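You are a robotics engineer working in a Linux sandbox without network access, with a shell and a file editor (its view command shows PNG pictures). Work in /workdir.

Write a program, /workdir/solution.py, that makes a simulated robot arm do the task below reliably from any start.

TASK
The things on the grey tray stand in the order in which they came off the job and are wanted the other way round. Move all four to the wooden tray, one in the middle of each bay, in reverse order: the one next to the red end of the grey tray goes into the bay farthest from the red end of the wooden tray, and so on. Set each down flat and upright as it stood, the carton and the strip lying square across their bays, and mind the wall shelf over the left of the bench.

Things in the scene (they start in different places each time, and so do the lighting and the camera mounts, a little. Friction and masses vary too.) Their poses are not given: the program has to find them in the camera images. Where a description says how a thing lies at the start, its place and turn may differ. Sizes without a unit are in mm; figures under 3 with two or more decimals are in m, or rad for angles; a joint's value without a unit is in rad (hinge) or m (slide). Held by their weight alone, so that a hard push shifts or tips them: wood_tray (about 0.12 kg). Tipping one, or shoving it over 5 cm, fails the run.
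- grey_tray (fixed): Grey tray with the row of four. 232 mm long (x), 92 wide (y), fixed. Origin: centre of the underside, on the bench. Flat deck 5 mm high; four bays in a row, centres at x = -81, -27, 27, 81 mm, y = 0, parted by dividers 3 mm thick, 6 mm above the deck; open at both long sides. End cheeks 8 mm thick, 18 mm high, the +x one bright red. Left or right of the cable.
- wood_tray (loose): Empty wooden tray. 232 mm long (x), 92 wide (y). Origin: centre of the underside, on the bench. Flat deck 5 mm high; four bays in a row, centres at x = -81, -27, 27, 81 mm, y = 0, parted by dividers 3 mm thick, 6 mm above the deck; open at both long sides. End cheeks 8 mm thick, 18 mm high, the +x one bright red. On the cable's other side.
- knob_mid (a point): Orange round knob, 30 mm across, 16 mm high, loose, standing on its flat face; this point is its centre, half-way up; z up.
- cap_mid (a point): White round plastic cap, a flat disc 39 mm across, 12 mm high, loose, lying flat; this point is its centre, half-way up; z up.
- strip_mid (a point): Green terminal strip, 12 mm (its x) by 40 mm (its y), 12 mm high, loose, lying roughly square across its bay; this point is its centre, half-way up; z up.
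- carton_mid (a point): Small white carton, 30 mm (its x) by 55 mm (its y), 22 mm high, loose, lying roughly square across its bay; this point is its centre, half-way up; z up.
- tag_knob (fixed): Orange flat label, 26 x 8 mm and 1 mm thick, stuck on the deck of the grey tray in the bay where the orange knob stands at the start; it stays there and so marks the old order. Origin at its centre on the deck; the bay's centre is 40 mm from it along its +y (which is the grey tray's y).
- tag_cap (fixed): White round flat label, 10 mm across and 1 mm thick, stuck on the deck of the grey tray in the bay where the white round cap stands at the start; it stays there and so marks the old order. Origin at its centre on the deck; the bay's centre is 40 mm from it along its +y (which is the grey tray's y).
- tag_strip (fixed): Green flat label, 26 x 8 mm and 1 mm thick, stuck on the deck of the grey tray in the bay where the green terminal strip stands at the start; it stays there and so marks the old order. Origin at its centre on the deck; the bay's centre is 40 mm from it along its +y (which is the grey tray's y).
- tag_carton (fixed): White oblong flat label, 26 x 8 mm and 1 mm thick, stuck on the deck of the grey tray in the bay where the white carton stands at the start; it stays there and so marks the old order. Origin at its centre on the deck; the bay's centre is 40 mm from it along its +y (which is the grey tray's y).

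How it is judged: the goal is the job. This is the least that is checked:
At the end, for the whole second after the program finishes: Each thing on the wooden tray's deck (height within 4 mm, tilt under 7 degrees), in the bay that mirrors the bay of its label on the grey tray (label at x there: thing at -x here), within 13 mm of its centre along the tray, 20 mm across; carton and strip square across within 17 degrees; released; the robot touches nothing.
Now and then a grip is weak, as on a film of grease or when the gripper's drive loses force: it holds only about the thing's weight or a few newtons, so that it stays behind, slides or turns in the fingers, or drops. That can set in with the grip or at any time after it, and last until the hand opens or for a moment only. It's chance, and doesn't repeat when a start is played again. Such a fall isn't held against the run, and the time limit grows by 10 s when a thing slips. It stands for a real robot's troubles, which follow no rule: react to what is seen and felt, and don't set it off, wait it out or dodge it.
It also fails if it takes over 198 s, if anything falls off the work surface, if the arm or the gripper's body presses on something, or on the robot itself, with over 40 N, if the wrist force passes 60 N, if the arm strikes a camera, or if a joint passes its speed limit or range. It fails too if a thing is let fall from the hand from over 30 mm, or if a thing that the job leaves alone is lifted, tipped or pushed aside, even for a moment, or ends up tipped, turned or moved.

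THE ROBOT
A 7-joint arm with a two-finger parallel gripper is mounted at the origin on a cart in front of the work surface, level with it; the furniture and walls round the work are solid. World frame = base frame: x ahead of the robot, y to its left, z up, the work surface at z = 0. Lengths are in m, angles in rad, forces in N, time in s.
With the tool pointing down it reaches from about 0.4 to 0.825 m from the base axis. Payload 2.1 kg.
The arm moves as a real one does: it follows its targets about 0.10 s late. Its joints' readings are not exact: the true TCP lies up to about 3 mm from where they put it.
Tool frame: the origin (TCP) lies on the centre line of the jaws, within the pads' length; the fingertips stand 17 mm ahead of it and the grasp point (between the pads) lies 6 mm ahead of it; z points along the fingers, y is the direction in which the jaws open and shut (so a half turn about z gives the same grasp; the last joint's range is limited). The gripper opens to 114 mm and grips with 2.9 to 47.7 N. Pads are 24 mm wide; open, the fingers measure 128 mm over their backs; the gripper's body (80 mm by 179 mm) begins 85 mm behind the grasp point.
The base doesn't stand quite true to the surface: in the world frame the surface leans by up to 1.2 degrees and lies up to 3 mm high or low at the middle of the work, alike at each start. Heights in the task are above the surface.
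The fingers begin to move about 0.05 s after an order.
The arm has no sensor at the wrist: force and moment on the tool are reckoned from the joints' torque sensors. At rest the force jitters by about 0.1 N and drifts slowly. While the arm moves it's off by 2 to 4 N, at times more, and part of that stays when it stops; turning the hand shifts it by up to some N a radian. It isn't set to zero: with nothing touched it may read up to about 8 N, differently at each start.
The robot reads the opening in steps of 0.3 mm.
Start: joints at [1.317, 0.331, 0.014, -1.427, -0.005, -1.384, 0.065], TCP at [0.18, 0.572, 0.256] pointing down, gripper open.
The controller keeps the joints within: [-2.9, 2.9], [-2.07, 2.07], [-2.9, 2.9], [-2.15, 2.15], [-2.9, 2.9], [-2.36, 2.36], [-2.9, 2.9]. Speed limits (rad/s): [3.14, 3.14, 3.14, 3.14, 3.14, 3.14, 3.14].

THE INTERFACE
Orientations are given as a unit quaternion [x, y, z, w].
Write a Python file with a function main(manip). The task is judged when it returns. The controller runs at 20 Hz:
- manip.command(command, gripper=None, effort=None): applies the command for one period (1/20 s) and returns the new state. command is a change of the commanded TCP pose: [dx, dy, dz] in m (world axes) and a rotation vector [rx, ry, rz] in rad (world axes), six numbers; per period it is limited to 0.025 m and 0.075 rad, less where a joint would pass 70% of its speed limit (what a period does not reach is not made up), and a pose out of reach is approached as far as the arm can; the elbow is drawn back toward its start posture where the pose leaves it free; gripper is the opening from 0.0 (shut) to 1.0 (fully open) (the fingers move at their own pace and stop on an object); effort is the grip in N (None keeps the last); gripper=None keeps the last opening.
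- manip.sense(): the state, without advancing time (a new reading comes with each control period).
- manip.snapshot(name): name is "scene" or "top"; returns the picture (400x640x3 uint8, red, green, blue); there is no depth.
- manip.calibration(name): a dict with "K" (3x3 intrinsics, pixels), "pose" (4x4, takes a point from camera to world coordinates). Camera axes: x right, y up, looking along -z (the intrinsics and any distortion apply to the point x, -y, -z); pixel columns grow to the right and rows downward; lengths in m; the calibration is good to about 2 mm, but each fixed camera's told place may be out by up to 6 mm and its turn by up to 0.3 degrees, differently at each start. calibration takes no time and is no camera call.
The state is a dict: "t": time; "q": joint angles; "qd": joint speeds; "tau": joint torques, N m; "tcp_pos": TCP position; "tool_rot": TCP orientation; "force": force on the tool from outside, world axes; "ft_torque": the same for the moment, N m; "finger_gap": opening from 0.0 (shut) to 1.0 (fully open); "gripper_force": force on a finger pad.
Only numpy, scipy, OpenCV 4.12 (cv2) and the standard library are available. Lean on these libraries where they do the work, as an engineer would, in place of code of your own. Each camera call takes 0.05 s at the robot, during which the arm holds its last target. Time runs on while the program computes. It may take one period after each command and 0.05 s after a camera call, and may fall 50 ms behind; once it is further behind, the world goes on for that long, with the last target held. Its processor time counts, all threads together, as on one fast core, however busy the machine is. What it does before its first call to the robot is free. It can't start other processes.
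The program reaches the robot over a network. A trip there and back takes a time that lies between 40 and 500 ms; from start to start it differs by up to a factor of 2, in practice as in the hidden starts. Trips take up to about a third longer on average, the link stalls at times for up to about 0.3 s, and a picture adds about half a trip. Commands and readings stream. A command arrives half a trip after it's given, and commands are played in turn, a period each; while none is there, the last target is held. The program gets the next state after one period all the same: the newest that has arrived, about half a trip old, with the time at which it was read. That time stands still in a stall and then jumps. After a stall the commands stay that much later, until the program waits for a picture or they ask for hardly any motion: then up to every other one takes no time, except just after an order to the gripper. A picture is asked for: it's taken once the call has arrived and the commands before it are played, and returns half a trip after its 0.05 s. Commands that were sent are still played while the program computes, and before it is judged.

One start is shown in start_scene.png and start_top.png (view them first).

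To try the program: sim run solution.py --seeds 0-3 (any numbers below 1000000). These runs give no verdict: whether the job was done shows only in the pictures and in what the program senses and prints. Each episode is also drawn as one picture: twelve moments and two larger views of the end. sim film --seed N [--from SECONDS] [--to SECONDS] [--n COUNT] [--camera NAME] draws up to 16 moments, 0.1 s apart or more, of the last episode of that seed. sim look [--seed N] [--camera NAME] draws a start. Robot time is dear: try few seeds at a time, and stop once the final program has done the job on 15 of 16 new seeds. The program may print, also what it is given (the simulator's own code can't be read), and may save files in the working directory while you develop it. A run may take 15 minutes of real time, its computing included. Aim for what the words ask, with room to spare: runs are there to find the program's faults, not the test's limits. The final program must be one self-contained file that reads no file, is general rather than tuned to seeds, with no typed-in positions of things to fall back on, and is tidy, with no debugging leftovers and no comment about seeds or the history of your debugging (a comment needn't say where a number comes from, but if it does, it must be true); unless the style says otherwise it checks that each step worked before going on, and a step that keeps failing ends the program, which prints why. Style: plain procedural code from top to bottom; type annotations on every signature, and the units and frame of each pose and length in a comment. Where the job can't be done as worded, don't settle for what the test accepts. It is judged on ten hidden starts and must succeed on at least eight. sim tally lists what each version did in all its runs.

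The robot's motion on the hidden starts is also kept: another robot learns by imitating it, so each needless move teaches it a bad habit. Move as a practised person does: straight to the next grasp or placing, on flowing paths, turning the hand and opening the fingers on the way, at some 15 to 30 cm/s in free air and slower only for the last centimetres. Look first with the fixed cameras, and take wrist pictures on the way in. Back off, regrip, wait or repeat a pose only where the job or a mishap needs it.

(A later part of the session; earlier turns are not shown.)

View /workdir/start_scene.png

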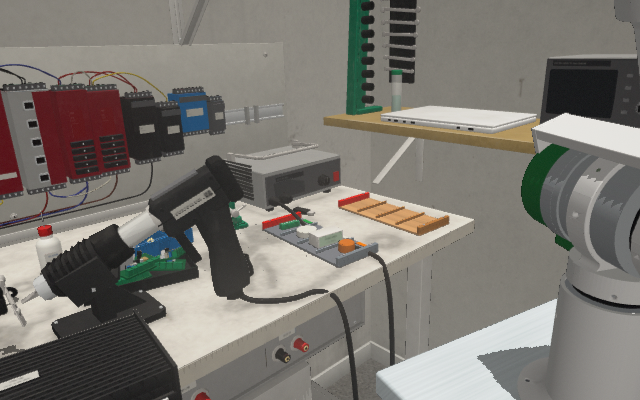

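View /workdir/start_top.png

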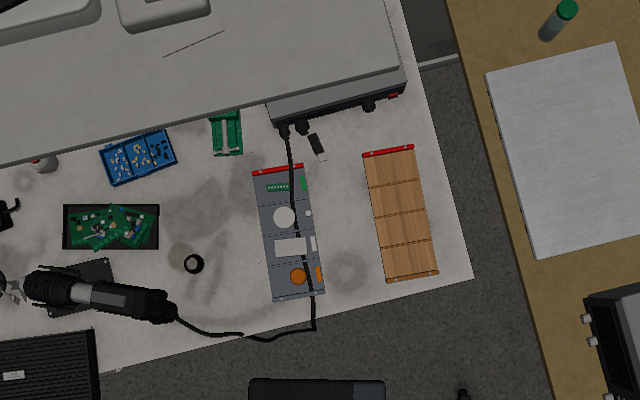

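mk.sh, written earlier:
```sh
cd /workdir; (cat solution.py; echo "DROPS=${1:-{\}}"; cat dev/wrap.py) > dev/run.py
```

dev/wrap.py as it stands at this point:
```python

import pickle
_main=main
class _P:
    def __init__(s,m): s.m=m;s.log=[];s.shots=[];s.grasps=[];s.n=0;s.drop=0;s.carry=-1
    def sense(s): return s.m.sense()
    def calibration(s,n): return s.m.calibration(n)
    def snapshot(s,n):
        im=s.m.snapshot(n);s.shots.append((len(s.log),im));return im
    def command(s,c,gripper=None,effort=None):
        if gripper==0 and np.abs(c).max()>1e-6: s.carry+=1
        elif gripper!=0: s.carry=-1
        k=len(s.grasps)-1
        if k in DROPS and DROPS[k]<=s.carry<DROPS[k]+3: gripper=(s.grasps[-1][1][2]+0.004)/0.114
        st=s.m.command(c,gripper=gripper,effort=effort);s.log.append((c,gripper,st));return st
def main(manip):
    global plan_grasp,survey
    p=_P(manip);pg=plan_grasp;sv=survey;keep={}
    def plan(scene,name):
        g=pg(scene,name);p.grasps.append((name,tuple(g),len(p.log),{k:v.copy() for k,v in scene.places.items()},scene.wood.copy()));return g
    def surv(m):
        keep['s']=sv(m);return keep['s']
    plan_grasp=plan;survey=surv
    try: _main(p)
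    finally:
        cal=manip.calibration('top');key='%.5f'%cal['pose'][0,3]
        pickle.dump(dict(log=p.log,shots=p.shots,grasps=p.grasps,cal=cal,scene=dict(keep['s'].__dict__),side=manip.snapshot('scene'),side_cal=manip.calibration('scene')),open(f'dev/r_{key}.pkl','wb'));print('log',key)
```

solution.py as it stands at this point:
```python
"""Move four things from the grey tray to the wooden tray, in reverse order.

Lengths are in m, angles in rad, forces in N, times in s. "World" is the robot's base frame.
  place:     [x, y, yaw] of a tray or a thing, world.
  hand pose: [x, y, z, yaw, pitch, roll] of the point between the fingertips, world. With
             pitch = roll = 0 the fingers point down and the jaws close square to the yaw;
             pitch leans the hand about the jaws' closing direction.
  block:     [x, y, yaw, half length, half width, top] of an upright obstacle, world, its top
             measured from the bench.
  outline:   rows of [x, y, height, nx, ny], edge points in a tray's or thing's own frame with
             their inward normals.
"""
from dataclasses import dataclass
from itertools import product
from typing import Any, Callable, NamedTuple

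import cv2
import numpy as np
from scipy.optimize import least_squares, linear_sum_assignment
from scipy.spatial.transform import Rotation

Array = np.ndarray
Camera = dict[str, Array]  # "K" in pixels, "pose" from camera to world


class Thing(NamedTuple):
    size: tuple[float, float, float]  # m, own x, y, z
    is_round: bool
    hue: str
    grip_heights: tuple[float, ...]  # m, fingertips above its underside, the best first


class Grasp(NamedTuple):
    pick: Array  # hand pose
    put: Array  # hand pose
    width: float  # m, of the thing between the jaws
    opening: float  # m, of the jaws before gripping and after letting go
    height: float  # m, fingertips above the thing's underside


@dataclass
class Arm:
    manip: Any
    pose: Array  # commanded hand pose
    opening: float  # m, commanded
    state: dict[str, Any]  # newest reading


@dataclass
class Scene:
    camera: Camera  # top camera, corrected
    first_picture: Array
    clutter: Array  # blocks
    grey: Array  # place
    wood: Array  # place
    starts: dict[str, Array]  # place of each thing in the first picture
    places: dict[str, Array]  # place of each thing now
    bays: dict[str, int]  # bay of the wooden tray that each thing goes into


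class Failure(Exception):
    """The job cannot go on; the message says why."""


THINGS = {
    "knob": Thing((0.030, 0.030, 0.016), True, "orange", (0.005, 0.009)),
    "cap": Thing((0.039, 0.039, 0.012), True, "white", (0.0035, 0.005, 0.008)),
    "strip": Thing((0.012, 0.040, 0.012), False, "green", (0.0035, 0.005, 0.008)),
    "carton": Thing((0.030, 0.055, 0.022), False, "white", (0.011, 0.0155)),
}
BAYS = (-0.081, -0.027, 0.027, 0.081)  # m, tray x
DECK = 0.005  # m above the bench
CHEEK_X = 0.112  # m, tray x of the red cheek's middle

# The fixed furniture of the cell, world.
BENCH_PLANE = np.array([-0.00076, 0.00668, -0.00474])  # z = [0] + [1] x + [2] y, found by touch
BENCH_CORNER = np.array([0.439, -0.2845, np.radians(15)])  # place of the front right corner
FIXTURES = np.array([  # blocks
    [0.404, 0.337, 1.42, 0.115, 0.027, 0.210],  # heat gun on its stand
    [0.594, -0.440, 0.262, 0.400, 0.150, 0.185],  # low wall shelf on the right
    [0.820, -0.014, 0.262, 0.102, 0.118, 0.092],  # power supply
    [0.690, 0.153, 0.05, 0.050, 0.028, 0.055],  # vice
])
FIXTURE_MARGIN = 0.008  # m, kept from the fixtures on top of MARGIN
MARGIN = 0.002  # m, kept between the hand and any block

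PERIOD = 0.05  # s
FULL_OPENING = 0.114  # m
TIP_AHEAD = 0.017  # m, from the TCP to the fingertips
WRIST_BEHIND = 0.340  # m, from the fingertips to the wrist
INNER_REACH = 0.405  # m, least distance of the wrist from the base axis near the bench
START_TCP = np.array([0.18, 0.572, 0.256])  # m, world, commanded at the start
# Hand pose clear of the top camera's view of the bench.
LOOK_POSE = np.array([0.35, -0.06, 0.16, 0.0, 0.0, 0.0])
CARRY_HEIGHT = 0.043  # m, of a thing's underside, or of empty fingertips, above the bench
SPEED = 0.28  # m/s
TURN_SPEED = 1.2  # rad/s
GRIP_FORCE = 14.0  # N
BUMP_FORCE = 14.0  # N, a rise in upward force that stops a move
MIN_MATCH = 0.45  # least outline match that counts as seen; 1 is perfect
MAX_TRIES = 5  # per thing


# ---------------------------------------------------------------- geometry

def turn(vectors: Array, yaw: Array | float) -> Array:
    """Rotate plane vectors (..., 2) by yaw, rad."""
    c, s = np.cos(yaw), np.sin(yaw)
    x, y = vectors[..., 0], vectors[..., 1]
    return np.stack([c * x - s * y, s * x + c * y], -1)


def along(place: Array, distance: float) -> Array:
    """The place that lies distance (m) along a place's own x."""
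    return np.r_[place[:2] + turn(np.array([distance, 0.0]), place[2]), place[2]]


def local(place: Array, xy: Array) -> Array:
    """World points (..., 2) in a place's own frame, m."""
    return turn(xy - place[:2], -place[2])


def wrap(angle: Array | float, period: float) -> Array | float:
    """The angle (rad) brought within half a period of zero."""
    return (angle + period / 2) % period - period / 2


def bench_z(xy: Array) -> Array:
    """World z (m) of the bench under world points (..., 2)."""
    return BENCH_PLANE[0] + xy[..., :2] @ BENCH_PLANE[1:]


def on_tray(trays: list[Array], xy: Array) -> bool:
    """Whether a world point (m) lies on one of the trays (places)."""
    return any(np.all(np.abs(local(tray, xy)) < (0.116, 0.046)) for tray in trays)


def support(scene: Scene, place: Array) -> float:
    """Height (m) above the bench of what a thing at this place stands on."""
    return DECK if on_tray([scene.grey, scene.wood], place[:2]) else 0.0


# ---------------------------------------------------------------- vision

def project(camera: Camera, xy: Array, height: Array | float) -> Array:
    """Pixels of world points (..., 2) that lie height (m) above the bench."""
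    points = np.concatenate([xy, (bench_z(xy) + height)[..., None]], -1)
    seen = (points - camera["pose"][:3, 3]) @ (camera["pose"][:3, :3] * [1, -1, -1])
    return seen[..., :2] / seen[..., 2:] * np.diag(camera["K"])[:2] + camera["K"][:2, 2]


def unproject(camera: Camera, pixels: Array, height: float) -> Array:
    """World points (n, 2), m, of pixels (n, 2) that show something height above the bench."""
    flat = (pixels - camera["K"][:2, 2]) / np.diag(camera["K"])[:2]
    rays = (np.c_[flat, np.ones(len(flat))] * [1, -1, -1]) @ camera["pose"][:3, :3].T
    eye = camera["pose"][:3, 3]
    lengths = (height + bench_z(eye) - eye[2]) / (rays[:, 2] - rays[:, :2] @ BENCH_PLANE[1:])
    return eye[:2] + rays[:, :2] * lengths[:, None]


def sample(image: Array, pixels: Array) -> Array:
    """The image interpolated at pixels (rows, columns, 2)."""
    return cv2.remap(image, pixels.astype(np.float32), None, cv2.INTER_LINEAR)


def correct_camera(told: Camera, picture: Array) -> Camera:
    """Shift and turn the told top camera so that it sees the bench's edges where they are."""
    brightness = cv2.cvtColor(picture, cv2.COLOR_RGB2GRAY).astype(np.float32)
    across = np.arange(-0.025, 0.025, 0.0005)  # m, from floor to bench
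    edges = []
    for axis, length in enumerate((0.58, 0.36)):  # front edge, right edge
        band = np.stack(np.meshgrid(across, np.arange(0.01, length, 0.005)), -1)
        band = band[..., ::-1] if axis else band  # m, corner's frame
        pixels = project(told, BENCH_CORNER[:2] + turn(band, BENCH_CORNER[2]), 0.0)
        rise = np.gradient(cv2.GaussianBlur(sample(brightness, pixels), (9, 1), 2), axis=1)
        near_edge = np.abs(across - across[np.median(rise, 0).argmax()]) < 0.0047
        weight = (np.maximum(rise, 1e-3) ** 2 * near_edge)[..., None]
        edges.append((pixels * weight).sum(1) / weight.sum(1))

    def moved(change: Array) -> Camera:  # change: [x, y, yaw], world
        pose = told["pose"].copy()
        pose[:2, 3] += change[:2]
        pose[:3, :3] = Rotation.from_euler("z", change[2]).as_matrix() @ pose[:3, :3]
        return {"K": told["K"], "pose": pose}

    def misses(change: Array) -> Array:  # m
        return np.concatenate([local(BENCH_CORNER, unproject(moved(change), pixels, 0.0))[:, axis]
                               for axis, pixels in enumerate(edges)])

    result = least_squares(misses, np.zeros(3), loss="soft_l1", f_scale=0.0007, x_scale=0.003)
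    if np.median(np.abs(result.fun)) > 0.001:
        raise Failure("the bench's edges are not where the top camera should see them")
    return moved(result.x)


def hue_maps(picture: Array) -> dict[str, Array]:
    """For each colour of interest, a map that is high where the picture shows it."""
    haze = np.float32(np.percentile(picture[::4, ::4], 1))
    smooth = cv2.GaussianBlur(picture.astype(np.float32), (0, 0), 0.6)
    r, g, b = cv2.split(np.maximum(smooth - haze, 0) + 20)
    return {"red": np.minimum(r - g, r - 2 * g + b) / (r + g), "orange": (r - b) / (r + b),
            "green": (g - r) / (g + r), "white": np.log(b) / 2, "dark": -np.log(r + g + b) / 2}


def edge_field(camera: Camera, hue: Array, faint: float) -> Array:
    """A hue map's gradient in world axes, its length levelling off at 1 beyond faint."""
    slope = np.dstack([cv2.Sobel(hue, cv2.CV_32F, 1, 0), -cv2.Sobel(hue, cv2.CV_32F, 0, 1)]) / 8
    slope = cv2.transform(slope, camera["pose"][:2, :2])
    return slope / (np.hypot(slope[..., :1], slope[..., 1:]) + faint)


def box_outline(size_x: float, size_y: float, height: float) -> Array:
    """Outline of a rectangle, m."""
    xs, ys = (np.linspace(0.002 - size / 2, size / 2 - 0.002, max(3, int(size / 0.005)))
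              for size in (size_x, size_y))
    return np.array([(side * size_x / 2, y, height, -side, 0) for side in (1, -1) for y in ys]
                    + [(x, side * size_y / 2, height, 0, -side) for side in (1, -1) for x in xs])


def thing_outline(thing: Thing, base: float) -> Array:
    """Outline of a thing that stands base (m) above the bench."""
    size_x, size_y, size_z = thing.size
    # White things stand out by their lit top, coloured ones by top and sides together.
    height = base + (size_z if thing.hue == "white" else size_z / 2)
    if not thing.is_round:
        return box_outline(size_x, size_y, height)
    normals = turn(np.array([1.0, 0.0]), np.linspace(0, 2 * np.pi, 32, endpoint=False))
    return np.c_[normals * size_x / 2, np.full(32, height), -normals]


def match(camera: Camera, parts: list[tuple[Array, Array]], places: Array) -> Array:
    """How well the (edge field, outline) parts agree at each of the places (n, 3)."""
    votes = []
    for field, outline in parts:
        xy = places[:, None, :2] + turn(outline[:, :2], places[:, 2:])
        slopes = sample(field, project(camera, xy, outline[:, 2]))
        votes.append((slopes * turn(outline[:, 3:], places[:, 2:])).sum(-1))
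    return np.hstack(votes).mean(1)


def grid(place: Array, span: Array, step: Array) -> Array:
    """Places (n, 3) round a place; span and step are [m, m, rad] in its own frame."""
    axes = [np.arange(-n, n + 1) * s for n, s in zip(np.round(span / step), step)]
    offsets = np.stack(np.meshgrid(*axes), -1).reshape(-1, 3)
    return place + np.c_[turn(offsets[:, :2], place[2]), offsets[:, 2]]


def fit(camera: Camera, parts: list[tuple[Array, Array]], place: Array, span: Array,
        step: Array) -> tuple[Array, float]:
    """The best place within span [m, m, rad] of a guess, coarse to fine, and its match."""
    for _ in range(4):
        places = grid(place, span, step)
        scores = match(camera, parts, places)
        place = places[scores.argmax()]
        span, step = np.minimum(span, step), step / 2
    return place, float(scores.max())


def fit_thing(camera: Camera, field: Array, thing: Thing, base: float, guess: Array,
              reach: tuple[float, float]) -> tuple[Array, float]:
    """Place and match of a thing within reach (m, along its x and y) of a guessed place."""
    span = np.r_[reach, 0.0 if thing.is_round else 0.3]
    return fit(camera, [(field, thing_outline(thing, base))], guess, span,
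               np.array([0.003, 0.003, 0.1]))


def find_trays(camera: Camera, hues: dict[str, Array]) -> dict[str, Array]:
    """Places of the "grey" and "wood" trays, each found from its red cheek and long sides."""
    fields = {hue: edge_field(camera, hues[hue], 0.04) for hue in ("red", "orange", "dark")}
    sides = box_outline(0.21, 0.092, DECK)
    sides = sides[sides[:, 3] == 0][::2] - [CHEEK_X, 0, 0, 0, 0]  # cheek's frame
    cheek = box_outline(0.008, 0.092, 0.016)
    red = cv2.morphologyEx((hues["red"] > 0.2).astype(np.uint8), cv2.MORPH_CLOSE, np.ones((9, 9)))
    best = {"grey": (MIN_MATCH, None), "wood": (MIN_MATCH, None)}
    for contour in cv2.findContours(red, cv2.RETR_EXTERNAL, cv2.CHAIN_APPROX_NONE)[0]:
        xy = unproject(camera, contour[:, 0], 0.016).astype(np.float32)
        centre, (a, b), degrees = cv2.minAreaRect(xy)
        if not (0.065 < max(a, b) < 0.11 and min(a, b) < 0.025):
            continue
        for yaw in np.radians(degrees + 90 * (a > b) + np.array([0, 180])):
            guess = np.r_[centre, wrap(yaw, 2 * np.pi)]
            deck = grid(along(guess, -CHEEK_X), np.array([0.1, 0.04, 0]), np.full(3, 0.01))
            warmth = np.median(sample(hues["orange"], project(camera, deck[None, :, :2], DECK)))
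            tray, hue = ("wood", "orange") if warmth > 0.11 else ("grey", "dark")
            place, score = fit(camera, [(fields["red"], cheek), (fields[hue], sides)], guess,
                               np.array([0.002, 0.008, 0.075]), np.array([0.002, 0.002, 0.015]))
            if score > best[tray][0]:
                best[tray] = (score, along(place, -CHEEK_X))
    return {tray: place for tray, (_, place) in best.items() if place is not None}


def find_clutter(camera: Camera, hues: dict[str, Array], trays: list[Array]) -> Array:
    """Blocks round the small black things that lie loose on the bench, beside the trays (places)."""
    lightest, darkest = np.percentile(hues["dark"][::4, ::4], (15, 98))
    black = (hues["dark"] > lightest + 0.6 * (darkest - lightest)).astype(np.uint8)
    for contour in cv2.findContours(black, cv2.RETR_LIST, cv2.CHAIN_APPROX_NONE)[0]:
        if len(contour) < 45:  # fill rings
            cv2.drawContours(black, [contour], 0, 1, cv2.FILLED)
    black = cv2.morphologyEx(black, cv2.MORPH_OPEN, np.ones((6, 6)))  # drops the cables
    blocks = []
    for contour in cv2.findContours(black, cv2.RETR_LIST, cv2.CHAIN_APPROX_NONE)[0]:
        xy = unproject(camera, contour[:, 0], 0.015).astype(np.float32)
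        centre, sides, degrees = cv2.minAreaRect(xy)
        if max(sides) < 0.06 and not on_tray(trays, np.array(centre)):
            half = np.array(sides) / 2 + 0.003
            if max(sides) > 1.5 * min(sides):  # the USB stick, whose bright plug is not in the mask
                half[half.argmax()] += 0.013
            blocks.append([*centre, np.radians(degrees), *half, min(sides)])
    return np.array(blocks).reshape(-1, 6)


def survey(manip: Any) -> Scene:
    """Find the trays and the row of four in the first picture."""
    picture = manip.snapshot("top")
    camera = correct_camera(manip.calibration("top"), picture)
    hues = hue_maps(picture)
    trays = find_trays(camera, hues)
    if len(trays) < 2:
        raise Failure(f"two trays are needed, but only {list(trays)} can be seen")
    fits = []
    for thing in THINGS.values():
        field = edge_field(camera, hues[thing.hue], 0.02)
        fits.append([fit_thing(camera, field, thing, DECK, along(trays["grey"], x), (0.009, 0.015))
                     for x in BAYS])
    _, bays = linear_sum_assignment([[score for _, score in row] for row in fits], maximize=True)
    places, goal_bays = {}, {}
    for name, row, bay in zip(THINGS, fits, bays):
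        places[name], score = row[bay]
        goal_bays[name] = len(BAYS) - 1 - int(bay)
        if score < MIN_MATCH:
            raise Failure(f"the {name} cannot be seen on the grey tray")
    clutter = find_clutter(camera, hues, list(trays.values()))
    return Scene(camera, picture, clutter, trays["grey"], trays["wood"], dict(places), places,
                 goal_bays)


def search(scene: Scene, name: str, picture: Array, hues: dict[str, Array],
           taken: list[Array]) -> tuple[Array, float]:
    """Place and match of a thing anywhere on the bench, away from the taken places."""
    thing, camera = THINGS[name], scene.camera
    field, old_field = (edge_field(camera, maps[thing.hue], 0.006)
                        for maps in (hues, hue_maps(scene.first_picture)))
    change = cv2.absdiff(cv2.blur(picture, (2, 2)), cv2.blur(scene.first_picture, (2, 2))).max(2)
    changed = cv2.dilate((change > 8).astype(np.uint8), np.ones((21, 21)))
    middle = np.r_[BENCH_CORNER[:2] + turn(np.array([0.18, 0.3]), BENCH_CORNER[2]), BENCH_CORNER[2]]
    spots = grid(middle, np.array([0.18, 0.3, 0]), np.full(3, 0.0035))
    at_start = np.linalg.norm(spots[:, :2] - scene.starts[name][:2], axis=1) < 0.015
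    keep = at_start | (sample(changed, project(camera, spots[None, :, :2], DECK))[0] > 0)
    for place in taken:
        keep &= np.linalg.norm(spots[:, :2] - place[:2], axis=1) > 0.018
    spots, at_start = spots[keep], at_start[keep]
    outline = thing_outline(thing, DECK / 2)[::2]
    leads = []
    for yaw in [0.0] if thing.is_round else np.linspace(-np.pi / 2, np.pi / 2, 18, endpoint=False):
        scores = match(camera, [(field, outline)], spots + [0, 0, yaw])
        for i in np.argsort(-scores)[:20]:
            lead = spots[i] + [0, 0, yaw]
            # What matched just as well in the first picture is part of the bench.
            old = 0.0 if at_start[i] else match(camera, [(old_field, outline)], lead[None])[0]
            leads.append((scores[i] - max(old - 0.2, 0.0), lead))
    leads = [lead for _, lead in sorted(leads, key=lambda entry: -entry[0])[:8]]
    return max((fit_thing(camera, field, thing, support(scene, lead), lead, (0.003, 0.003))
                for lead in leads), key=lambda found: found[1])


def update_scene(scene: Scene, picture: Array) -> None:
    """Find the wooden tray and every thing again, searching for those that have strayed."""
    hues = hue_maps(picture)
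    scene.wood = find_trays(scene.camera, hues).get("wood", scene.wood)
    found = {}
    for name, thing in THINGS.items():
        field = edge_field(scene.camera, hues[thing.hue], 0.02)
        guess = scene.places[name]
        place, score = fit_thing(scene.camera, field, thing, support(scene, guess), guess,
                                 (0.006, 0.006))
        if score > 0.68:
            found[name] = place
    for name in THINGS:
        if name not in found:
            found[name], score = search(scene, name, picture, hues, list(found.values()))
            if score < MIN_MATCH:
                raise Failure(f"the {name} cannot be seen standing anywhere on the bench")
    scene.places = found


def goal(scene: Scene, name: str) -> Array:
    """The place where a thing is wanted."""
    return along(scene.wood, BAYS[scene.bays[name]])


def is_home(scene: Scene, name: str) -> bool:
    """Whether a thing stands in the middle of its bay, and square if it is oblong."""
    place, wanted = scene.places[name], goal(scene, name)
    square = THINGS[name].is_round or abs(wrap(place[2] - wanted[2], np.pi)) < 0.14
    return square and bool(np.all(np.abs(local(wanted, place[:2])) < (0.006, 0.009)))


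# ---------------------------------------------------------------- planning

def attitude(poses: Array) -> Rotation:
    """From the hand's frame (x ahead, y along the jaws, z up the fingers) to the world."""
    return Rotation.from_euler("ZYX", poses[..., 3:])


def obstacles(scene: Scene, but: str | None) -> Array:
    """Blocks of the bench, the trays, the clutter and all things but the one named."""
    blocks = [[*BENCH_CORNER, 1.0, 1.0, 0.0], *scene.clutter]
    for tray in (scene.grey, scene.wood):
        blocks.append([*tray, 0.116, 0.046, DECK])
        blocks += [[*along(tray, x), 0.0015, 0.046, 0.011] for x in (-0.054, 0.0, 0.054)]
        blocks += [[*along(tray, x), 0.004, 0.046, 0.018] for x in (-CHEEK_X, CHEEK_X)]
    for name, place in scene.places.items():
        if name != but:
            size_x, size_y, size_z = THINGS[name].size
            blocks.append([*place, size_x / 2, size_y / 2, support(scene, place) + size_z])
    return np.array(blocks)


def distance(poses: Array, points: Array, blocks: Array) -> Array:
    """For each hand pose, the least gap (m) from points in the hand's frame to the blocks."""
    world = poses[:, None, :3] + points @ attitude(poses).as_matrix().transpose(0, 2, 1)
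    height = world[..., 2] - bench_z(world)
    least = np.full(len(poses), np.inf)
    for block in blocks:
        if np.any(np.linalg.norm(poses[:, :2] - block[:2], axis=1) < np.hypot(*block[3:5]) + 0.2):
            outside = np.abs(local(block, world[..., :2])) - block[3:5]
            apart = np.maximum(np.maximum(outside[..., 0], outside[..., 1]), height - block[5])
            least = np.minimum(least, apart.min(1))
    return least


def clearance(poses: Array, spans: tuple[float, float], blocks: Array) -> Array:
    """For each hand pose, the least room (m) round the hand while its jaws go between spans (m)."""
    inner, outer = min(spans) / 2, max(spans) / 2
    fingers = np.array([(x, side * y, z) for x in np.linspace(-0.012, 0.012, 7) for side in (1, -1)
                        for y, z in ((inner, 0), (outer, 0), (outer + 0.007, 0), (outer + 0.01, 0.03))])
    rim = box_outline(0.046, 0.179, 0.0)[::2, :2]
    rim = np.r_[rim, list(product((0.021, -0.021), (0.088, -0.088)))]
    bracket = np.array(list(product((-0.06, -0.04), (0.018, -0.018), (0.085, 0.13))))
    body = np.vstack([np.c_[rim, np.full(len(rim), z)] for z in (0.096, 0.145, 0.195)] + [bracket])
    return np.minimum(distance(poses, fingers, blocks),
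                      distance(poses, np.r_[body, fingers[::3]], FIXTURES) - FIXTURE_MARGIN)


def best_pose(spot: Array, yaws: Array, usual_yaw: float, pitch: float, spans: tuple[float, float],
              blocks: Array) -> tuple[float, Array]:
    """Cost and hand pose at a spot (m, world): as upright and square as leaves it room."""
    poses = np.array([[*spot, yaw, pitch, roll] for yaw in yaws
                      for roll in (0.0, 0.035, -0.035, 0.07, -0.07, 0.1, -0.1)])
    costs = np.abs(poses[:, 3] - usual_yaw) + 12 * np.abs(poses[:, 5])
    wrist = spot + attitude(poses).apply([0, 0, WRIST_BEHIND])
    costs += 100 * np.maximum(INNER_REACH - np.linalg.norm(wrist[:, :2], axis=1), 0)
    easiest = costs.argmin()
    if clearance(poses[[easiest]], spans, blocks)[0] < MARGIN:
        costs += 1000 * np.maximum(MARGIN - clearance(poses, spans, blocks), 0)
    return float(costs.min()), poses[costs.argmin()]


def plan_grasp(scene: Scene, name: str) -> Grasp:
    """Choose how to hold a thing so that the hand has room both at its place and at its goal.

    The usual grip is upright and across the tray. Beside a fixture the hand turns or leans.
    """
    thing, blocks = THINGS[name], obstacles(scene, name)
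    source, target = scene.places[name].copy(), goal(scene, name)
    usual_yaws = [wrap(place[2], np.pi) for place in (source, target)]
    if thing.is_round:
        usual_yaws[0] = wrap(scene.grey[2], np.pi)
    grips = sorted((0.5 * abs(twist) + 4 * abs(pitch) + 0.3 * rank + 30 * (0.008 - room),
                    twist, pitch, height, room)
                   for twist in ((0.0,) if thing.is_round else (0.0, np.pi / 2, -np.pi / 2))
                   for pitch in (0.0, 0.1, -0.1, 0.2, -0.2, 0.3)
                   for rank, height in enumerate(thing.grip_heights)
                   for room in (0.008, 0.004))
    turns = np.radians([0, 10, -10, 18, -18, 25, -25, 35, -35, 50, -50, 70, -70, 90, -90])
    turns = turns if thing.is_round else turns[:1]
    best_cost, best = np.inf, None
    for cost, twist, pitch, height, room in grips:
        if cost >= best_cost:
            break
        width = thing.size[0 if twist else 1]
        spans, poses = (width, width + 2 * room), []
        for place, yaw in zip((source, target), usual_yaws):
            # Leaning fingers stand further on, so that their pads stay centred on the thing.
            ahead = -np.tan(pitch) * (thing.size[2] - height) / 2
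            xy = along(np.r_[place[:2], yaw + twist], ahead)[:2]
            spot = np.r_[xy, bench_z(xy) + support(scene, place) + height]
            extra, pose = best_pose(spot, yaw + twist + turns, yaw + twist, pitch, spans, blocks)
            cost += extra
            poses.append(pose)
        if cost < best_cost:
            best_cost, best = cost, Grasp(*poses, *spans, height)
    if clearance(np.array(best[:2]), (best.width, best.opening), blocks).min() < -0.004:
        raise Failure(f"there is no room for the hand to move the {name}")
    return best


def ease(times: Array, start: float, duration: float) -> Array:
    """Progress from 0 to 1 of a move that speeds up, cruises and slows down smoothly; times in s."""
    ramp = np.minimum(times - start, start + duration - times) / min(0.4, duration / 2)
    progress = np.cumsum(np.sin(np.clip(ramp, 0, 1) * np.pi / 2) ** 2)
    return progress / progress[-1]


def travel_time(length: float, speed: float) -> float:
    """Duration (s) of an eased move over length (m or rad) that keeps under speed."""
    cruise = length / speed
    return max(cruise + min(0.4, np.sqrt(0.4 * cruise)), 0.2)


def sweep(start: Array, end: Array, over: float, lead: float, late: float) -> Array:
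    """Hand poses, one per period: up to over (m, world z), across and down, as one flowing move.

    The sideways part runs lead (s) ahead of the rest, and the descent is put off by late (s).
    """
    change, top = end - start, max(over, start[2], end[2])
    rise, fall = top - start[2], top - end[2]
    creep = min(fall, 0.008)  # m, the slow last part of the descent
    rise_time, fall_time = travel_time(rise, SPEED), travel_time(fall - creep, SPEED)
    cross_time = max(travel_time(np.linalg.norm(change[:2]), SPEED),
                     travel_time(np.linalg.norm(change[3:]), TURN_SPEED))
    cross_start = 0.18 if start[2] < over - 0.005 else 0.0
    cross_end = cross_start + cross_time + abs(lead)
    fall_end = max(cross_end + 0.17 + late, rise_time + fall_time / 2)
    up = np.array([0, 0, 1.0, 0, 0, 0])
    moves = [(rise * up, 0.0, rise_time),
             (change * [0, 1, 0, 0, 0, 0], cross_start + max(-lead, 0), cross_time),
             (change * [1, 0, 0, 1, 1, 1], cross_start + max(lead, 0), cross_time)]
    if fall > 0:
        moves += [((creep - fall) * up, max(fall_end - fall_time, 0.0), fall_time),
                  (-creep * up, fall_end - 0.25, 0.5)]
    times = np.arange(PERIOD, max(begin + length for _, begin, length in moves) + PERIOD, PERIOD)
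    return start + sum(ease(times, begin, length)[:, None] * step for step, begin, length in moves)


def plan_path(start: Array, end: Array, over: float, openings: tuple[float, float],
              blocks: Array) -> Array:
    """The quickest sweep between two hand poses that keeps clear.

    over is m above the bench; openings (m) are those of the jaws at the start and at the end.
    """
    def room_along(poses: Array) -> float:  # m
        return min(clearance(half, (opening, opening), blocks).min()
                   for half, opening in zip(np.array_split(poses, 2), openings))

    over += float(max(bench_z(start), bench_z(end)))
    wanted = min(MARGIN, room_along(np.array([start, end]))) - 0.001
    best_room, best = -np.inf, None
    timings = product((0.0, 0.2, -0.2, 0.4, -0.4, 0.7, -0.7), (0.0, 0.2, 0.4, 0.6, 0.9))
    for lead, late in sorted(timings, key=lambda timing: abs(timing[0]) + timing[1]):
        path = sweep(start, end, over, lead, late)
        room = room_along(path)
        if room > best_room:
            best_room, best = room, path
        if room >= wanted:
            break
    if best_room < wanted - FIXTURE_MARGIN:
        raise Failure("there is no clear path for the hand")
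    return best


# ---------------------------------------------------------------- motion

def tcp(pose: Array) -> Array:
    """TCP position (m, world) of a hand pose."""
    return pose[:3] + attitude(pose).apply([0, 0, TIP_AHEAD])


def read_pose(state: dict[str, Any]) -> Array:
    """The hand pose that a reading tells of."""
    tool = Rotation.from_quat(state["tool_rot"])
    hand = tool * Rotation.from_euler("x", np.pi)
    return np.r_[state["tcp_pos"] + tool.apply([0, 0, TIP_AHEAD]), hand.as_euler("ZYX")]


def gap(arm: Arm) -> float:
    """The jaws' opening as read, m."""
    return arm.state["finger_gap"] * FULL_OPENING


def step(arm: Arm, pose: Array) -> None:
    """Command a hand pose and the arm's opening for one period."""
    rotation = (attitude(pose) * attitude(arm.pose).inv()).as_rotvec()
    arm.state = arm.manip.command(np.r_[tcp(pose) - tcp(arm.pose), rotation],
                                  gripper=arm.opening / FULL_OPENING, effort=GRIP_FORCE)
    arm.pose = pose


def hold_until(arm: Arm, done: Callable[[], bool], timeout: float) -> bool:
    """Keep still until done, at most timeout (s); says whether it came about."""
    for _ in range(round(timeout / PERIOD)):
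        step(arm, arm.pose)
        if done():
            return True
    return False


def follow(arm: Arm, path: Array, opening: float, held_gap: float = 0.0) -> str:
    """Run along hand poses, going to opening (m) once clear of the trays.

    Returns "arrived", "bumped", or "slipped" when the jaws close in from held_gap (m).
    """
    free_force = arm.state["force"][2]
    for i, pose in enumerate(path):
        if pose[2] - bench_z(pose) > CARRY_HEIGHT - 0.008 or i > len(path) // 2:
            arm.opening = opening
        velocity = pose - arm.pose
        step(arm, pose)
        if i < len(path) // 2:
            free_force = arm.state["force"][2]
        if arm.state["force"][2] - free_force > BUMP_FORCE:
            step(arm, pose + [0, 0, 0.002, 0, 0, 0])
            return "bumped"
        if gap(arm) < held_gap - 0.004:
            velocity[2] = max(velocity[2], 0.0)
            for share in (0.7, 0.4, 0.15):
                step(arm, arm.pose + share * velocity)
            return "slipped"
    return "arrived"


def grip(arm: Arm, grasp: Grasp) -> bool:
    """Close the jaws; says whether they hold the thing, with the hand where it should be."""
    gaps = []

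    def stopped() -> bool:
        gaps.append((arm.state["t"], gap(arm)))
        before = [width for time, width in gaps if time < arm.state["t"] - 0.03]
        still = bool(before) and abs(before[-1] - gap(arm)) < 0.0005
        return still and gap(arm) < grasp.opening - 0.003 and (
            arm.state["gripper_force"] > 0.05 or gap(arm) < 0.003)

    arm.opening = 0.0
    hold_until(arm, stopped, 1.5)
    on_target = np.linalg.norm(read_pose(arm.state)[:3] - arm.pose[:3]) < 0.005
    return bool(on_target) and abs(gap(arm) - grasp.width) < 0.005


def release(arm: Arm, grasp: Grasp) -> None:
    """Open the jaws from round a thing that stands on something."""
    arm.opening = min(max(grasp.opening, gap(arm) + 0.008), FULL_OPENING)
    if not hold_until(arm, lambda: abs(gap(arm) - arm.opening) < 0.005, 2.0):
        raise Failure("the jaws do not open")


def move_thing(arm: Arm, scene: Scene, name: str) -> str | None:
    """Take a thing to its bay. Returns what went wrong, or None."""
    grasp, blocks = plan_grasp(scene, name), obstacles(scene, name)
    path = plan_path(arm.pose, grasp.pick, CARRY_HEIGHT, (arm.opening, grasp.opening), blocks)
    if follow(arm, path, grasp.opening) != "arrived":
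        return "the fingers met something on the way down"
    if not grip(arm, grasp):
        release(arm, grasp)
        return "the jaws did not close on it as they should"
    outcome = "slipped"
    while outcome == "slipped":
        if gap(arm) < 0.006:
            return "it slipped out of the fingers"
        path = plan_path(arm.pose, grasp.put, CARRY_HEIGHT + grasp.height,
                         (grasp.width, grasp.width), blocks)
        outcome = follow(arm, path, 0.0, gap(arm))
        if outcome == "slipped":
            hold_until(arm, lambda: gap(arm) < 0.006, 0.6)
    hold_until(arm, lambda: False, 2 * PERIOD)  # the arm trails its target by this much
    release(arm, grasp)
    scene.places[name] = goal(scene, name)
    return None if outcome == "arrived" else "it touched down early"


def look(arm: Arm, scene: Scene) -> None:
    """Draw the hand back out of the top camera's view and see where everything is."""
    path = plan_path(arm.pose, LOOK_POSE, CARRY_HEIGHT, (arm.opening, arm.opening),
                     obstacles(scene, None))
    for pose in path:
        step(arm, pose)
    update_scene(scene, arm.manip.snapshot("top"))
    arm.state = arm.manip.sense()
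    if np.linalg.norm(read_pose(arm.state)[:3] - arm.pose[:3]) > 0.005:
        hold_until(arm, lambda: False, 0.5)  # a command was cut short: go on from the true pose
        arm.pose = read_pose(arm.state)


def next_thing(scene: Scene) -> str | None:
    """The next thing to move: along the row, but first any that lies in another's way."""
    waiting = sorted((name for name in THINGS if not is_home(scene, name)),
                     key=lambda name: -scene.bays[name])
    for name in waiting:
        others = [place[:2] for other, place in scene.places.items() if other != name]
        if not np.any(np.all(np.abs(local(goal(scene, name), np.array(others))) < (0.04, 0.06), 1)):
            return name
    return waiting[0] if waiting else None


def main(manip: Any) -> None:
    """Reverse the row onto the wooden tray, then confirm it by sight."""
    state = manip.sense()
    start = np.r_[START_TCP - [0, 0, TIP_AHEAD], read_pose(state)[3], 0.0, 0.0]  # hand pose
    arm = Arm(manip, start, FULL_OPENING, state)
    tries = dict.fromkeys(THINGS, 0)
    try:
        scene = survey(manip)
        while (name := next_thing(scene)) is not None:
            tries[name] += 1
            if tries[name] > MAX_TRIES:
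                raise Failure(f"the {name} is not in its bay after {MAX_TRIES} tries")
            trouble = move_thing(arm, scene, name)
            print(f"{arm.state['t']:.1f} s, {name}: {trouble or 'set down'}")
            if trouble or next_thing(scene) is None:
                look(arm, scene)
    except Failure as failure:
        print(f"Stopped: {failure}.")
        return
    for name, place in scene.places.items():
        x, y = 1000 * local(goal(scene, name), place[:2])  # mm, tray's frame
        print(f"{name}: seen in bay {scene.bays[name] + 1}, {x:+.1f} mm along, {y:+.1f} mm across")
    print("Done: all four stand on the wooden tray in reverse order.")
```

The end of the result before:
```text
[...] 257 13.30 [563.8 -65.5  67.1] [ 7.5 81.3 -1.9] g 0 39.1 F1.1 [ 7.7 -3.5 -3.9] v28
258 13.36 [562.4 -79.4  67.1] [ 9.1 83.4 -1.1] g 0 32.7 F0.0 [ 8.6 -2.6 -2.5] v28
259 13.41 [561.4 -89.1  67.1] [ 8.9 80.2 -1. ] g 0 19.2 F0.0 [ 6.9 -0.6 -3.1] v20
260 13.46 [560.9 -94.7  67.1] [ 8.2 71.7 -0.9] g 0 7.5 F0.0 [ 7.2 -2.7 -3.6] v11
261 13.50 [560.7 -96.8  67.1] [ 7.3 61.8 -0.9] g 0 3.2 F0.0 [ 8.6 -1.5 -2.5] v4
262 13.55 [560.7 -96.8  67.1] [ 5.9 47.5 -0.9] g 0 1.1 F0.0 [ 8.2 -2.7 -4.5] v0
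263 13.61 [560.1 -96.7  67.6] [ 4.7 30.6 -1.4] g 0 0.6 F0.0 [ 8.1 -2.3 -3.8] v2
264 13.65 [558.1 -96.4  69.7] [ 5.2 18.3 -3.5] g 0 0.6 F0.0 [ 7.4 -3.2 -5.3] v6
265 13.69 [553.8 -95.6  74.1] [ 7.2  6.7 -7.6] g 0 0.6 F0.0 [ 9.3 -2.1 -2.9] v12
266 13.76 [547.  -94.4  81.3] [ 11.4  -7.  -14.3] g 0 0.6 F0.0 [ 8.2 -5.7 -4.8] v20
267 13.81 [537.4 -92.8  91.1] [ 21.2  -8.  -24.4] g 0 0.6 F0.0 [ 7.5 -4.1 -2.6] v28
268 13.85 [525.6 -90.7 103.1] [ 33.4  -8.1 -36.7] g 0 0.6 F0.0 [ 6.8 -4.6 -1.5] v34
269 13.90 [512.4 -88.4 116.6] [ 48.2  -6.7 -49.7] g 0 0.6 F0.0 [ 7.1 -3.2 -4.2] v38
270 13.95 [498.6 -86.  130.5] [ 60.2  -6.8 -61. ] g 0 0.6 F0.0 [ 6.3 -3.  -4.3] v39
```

```bash
cd /workdir; python3 - <<'E'
s=open('solution.py').read()
def rep(a,b):
    global s
    assert s.count(a)==1,a
    s=s.replace(a,b)
a=s.index("    change, top = end - start, max(over");b=s.index("    times = np.arange(PERIOD, max(begin")
s=s[:a]+'''    top = max(over, start[2])
    rise, fall = top - start[2], max(top - end[2], 0.0)
    creep = min(fall, 0.008)  # m, the slow last part of the descent
    cross = end - start + [0, 0, fall - rise, 0, 0, 0]
    rise_time = travel_time(rise, SPEED)
    fall_time = max(travel_time(fall - creep, SPEED), fall / 0.15)
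    cross_time = max(travel_time(np.linalg.norm(cross[:3]), SPEED),
                     travel_time(np.linalg.norm(cross[3:]), TURN_SPEED))
    cross_start = 0.08 if rise > 0.005 else 0.0
    fall_end = max(cross_start + cross_time + abs(lead) + 0.1 + late, rise_time + fall_time / 2)
    up = np.array([0, 0, 1.0, 0, 0, 0])
    moves = [(rise * up, 0.0, rise_time),
             (cross * [0, 1, 1, 0, 0, 0], cross_start + max(-lead, 0), cross_time),
             (cross * [1, 0, 0, 1, 1, 1], cross_start + max(lead, 0), cross_time)]
    if fall > 0:
        moves += [((creep - fall) * up, max(fall_end - fall_time, 0.0), fall_time),
                  (-creep * up, fall_end - 0.2, 0.5)]
'''+s[b:]
rep("SPEED = 0.28","SPEED = 0.27")
open('solution.py','w').write(s)
s=open('dev/wrap.py').read()
rep("im=s.m.snapshot(n);s.shots.append((len(s.log),im));return im","im=s.m.snapshot(n);s.shots.append((len(s.log),im,s.m.snapshot('scene') if DROPS else None));return im")
rep("        g=pg(scene,name);","""        g=pg(scene,name)
        if 'n' in DROPS and sum(x[0]==name for x in p.grasps)<DROPS['n']:
            far=np.linalg.norm(g.pick[:2]-g.put[:2])
            if far>0.03: DROPS[len(p.grasps)]=int(np.random.default_rng().uniform(3,12+far/0.27*20))
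        """)
open('dev/wrap.py','w').write(s)
E
cd dev; python3 off.py | grep -B1 -E "^  |FAIL" | grep -v '^--'; cd ..;  sh dev/mk.sh "{'n':2}"; sim run dev/run.py --seeds 3-5
```

```text
1 cpu 0.18 0.11 T 17.8+2.0 5 
      carton bay1 [94. 90.  0.  0.  0.] h11.0 room8 c[4.816 4.759] p[4.816 4.805]
      strip bay0 [84. 90.  0.  0.  0.] h3.5 room4 c[3.334 3.333] p[3.334 3.355]
3 cpu 0.17 0.14 T 19.8+2.0 8 
      cap bay1 [ -0. -18.   6.   0.   0.] h3.5 room8 c[2.025 2.094] p[2.025 2.121]
      strip bay0 [86. 90.  0.  0.  0.] h3.5 room8 c[3.286 3.307] p[2.908 3.355]
9 cpu 0.16 0.07 T 17.4+1.4 10 
      carton bay1 [-84. -90.   0.   0.   0.] h11.0 room8 c[3.749 4.774] p[3.749 4.813]
      cap bay0 [ 0. 18.  0.  0.  0.] h3.5 room8 c[3.218 2.84 ] p[3.218 2.84 ]
114 cpu 0.16 0.05 T 16.9+1.2 14 
      knob bay0 [0. 0. 6. 0. 0.] h5.0 room8 c[3.55  3.554] p[3.55  3.603]
121 cpu 0.15 0.08 T 15.1+1.4 4 
      cap bay3 [-0.  0.  0.  0. -2.] h3.5 room8 c[3.223 2.429] p[3.223 2.661]
123 cpu 0.15 0.12 T 15.7+1.3 9 
      strip bay1 [-89. -90.   0.   0.   0.] h3.5 room4 c[3.332 3.332] p[3.332 3.355]
124 cpu 0.15 0.13 T 16.3+1.6 7 
      cap bay1 [  0. -10.   0.   0.   0.] h3.5 room8 c[3.218 3.247] p[3.218 3.288]
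      strip bay0 [-86. -90.   0.   0.   0.] h3.5 room4 c[3.34  3.334] p[3.34  3.356]
138 cpu 0.20 0.06 T 15.3+1.3 1 
      cap bay3 [ -0. -18.   0.   0.   0.] h3.5 room8 c[3.214 2.401] p[3.214 2.401]
141 cpu 0.18 0.18 T 20.0+1.4 10 
      carton bay1 [89. 90.  0.  0.  0.] h11.0 room8 c[4.751 4.5  ] p[4.751 4.803]
      knob bay0 [-0. 35.  0.  0.  0.] h9.0 room4 c[4.262 2.257] p[4.262 1.512]
150 cpu 0.15 0.29 T 16.3+1.1 17 
      strip bay3 [-86. -90.   0.   0.   0.] h3.5 room4 c[1.621 3.331] p[1.621 3.355]
158 cpu 0.15 0.09 T 17.8+1.6 1 
      carton bay0 [-93. -90.   0.   0.   0.] h15.5 room8 c[2.258 2.566] p[2.258 5.   ]
seed 3: ran (74.78 s, 1.49 s of it while the program computed)
  peaks (forces smoothed over 0.04 s; joint_speed as a share of its limit): {'wrist_N': 39.72, 'joint_speed': 0.52}
  printed:
    7.8 s, knob: it slipped out of the fingers
    14.7 s, knob: set down
    19.7 s, carton: it slipped out of the fingers
    25.7 s, carton: it slipped out of the fingers
    32.2 s, carton: set down
    37.5 s, cap: it slipped out of the fingers
    44.3 s, carton: set down
    49.4 s, strip: it slipped out of the fingers
    56.7 s, cap: set down
    62.2 s, strip: it slipped out of the fingers
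    69.9 s, strip: set down
    knob: seen in bay 4, +0.3 mm along, -0.3 mm across
    cap: seen in bay 2, -0.5 mm along, +0.3 mm across
    strip: seen in bay 1, -1.2 mm along, -0.6 mm across
    carton: seen in bay 3, -1.1 mm along, +1.3 mm across
    Done: all four stand on the wooden tray in reverse order.
    log 0.44054
seed 4: ran (42.61 s, 0.64 s of it while the program computed)
  peaks (forces smoothed over 0.04 s; joint_speed as a share of its limit): {'wrist_N': 26.79, 'joint_speed': 0.26}
  printed:
    5.8 s, carton: it slipped out of the fingers
    11.5 s, carton: it slipped out of the fingers
    17.8 s, carton: set down
    22.0 s, strip: it slipped out of the fingers
    28.8 s, cap: set down
    33.4 s, knob: set down
    38.9 s, cap: set down
    knob: seen in bay 1, +0.8 mm along, -0.8 mm across
    cap: seen in bay 2, +0.4 mm along, -0.7 mm across
    strip: seen in bay 3, -4.4 mm along, +1.4 mm across
    carton: seen in bay 4, -1.0 mm along, -1.5 mm across
    Done: all four stand on the wooden tray in reverse order.
    log 0.44134
seed 5: ran (11.6 s, 0.62 s of it while the program computed)
  peaks (forces smoothed over 0.04 s; joint_speed as a share of its limit): {'wrist_N': 1.37, 'joint_speed': 0.24}
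  printed:
    6.9 s, strip: it slipped out of the fingers
    Stopped: there is no room for the hand to move the strip.
    log 0.41561
seed 3 drawn, picture: /workdir/pics/film_23_3.png
seed 4 drawn, picture: /workdir/pics/film_23_4.png
seed 5 drawn, picture: /workdir/pics/film_23_5.png
3 run
```

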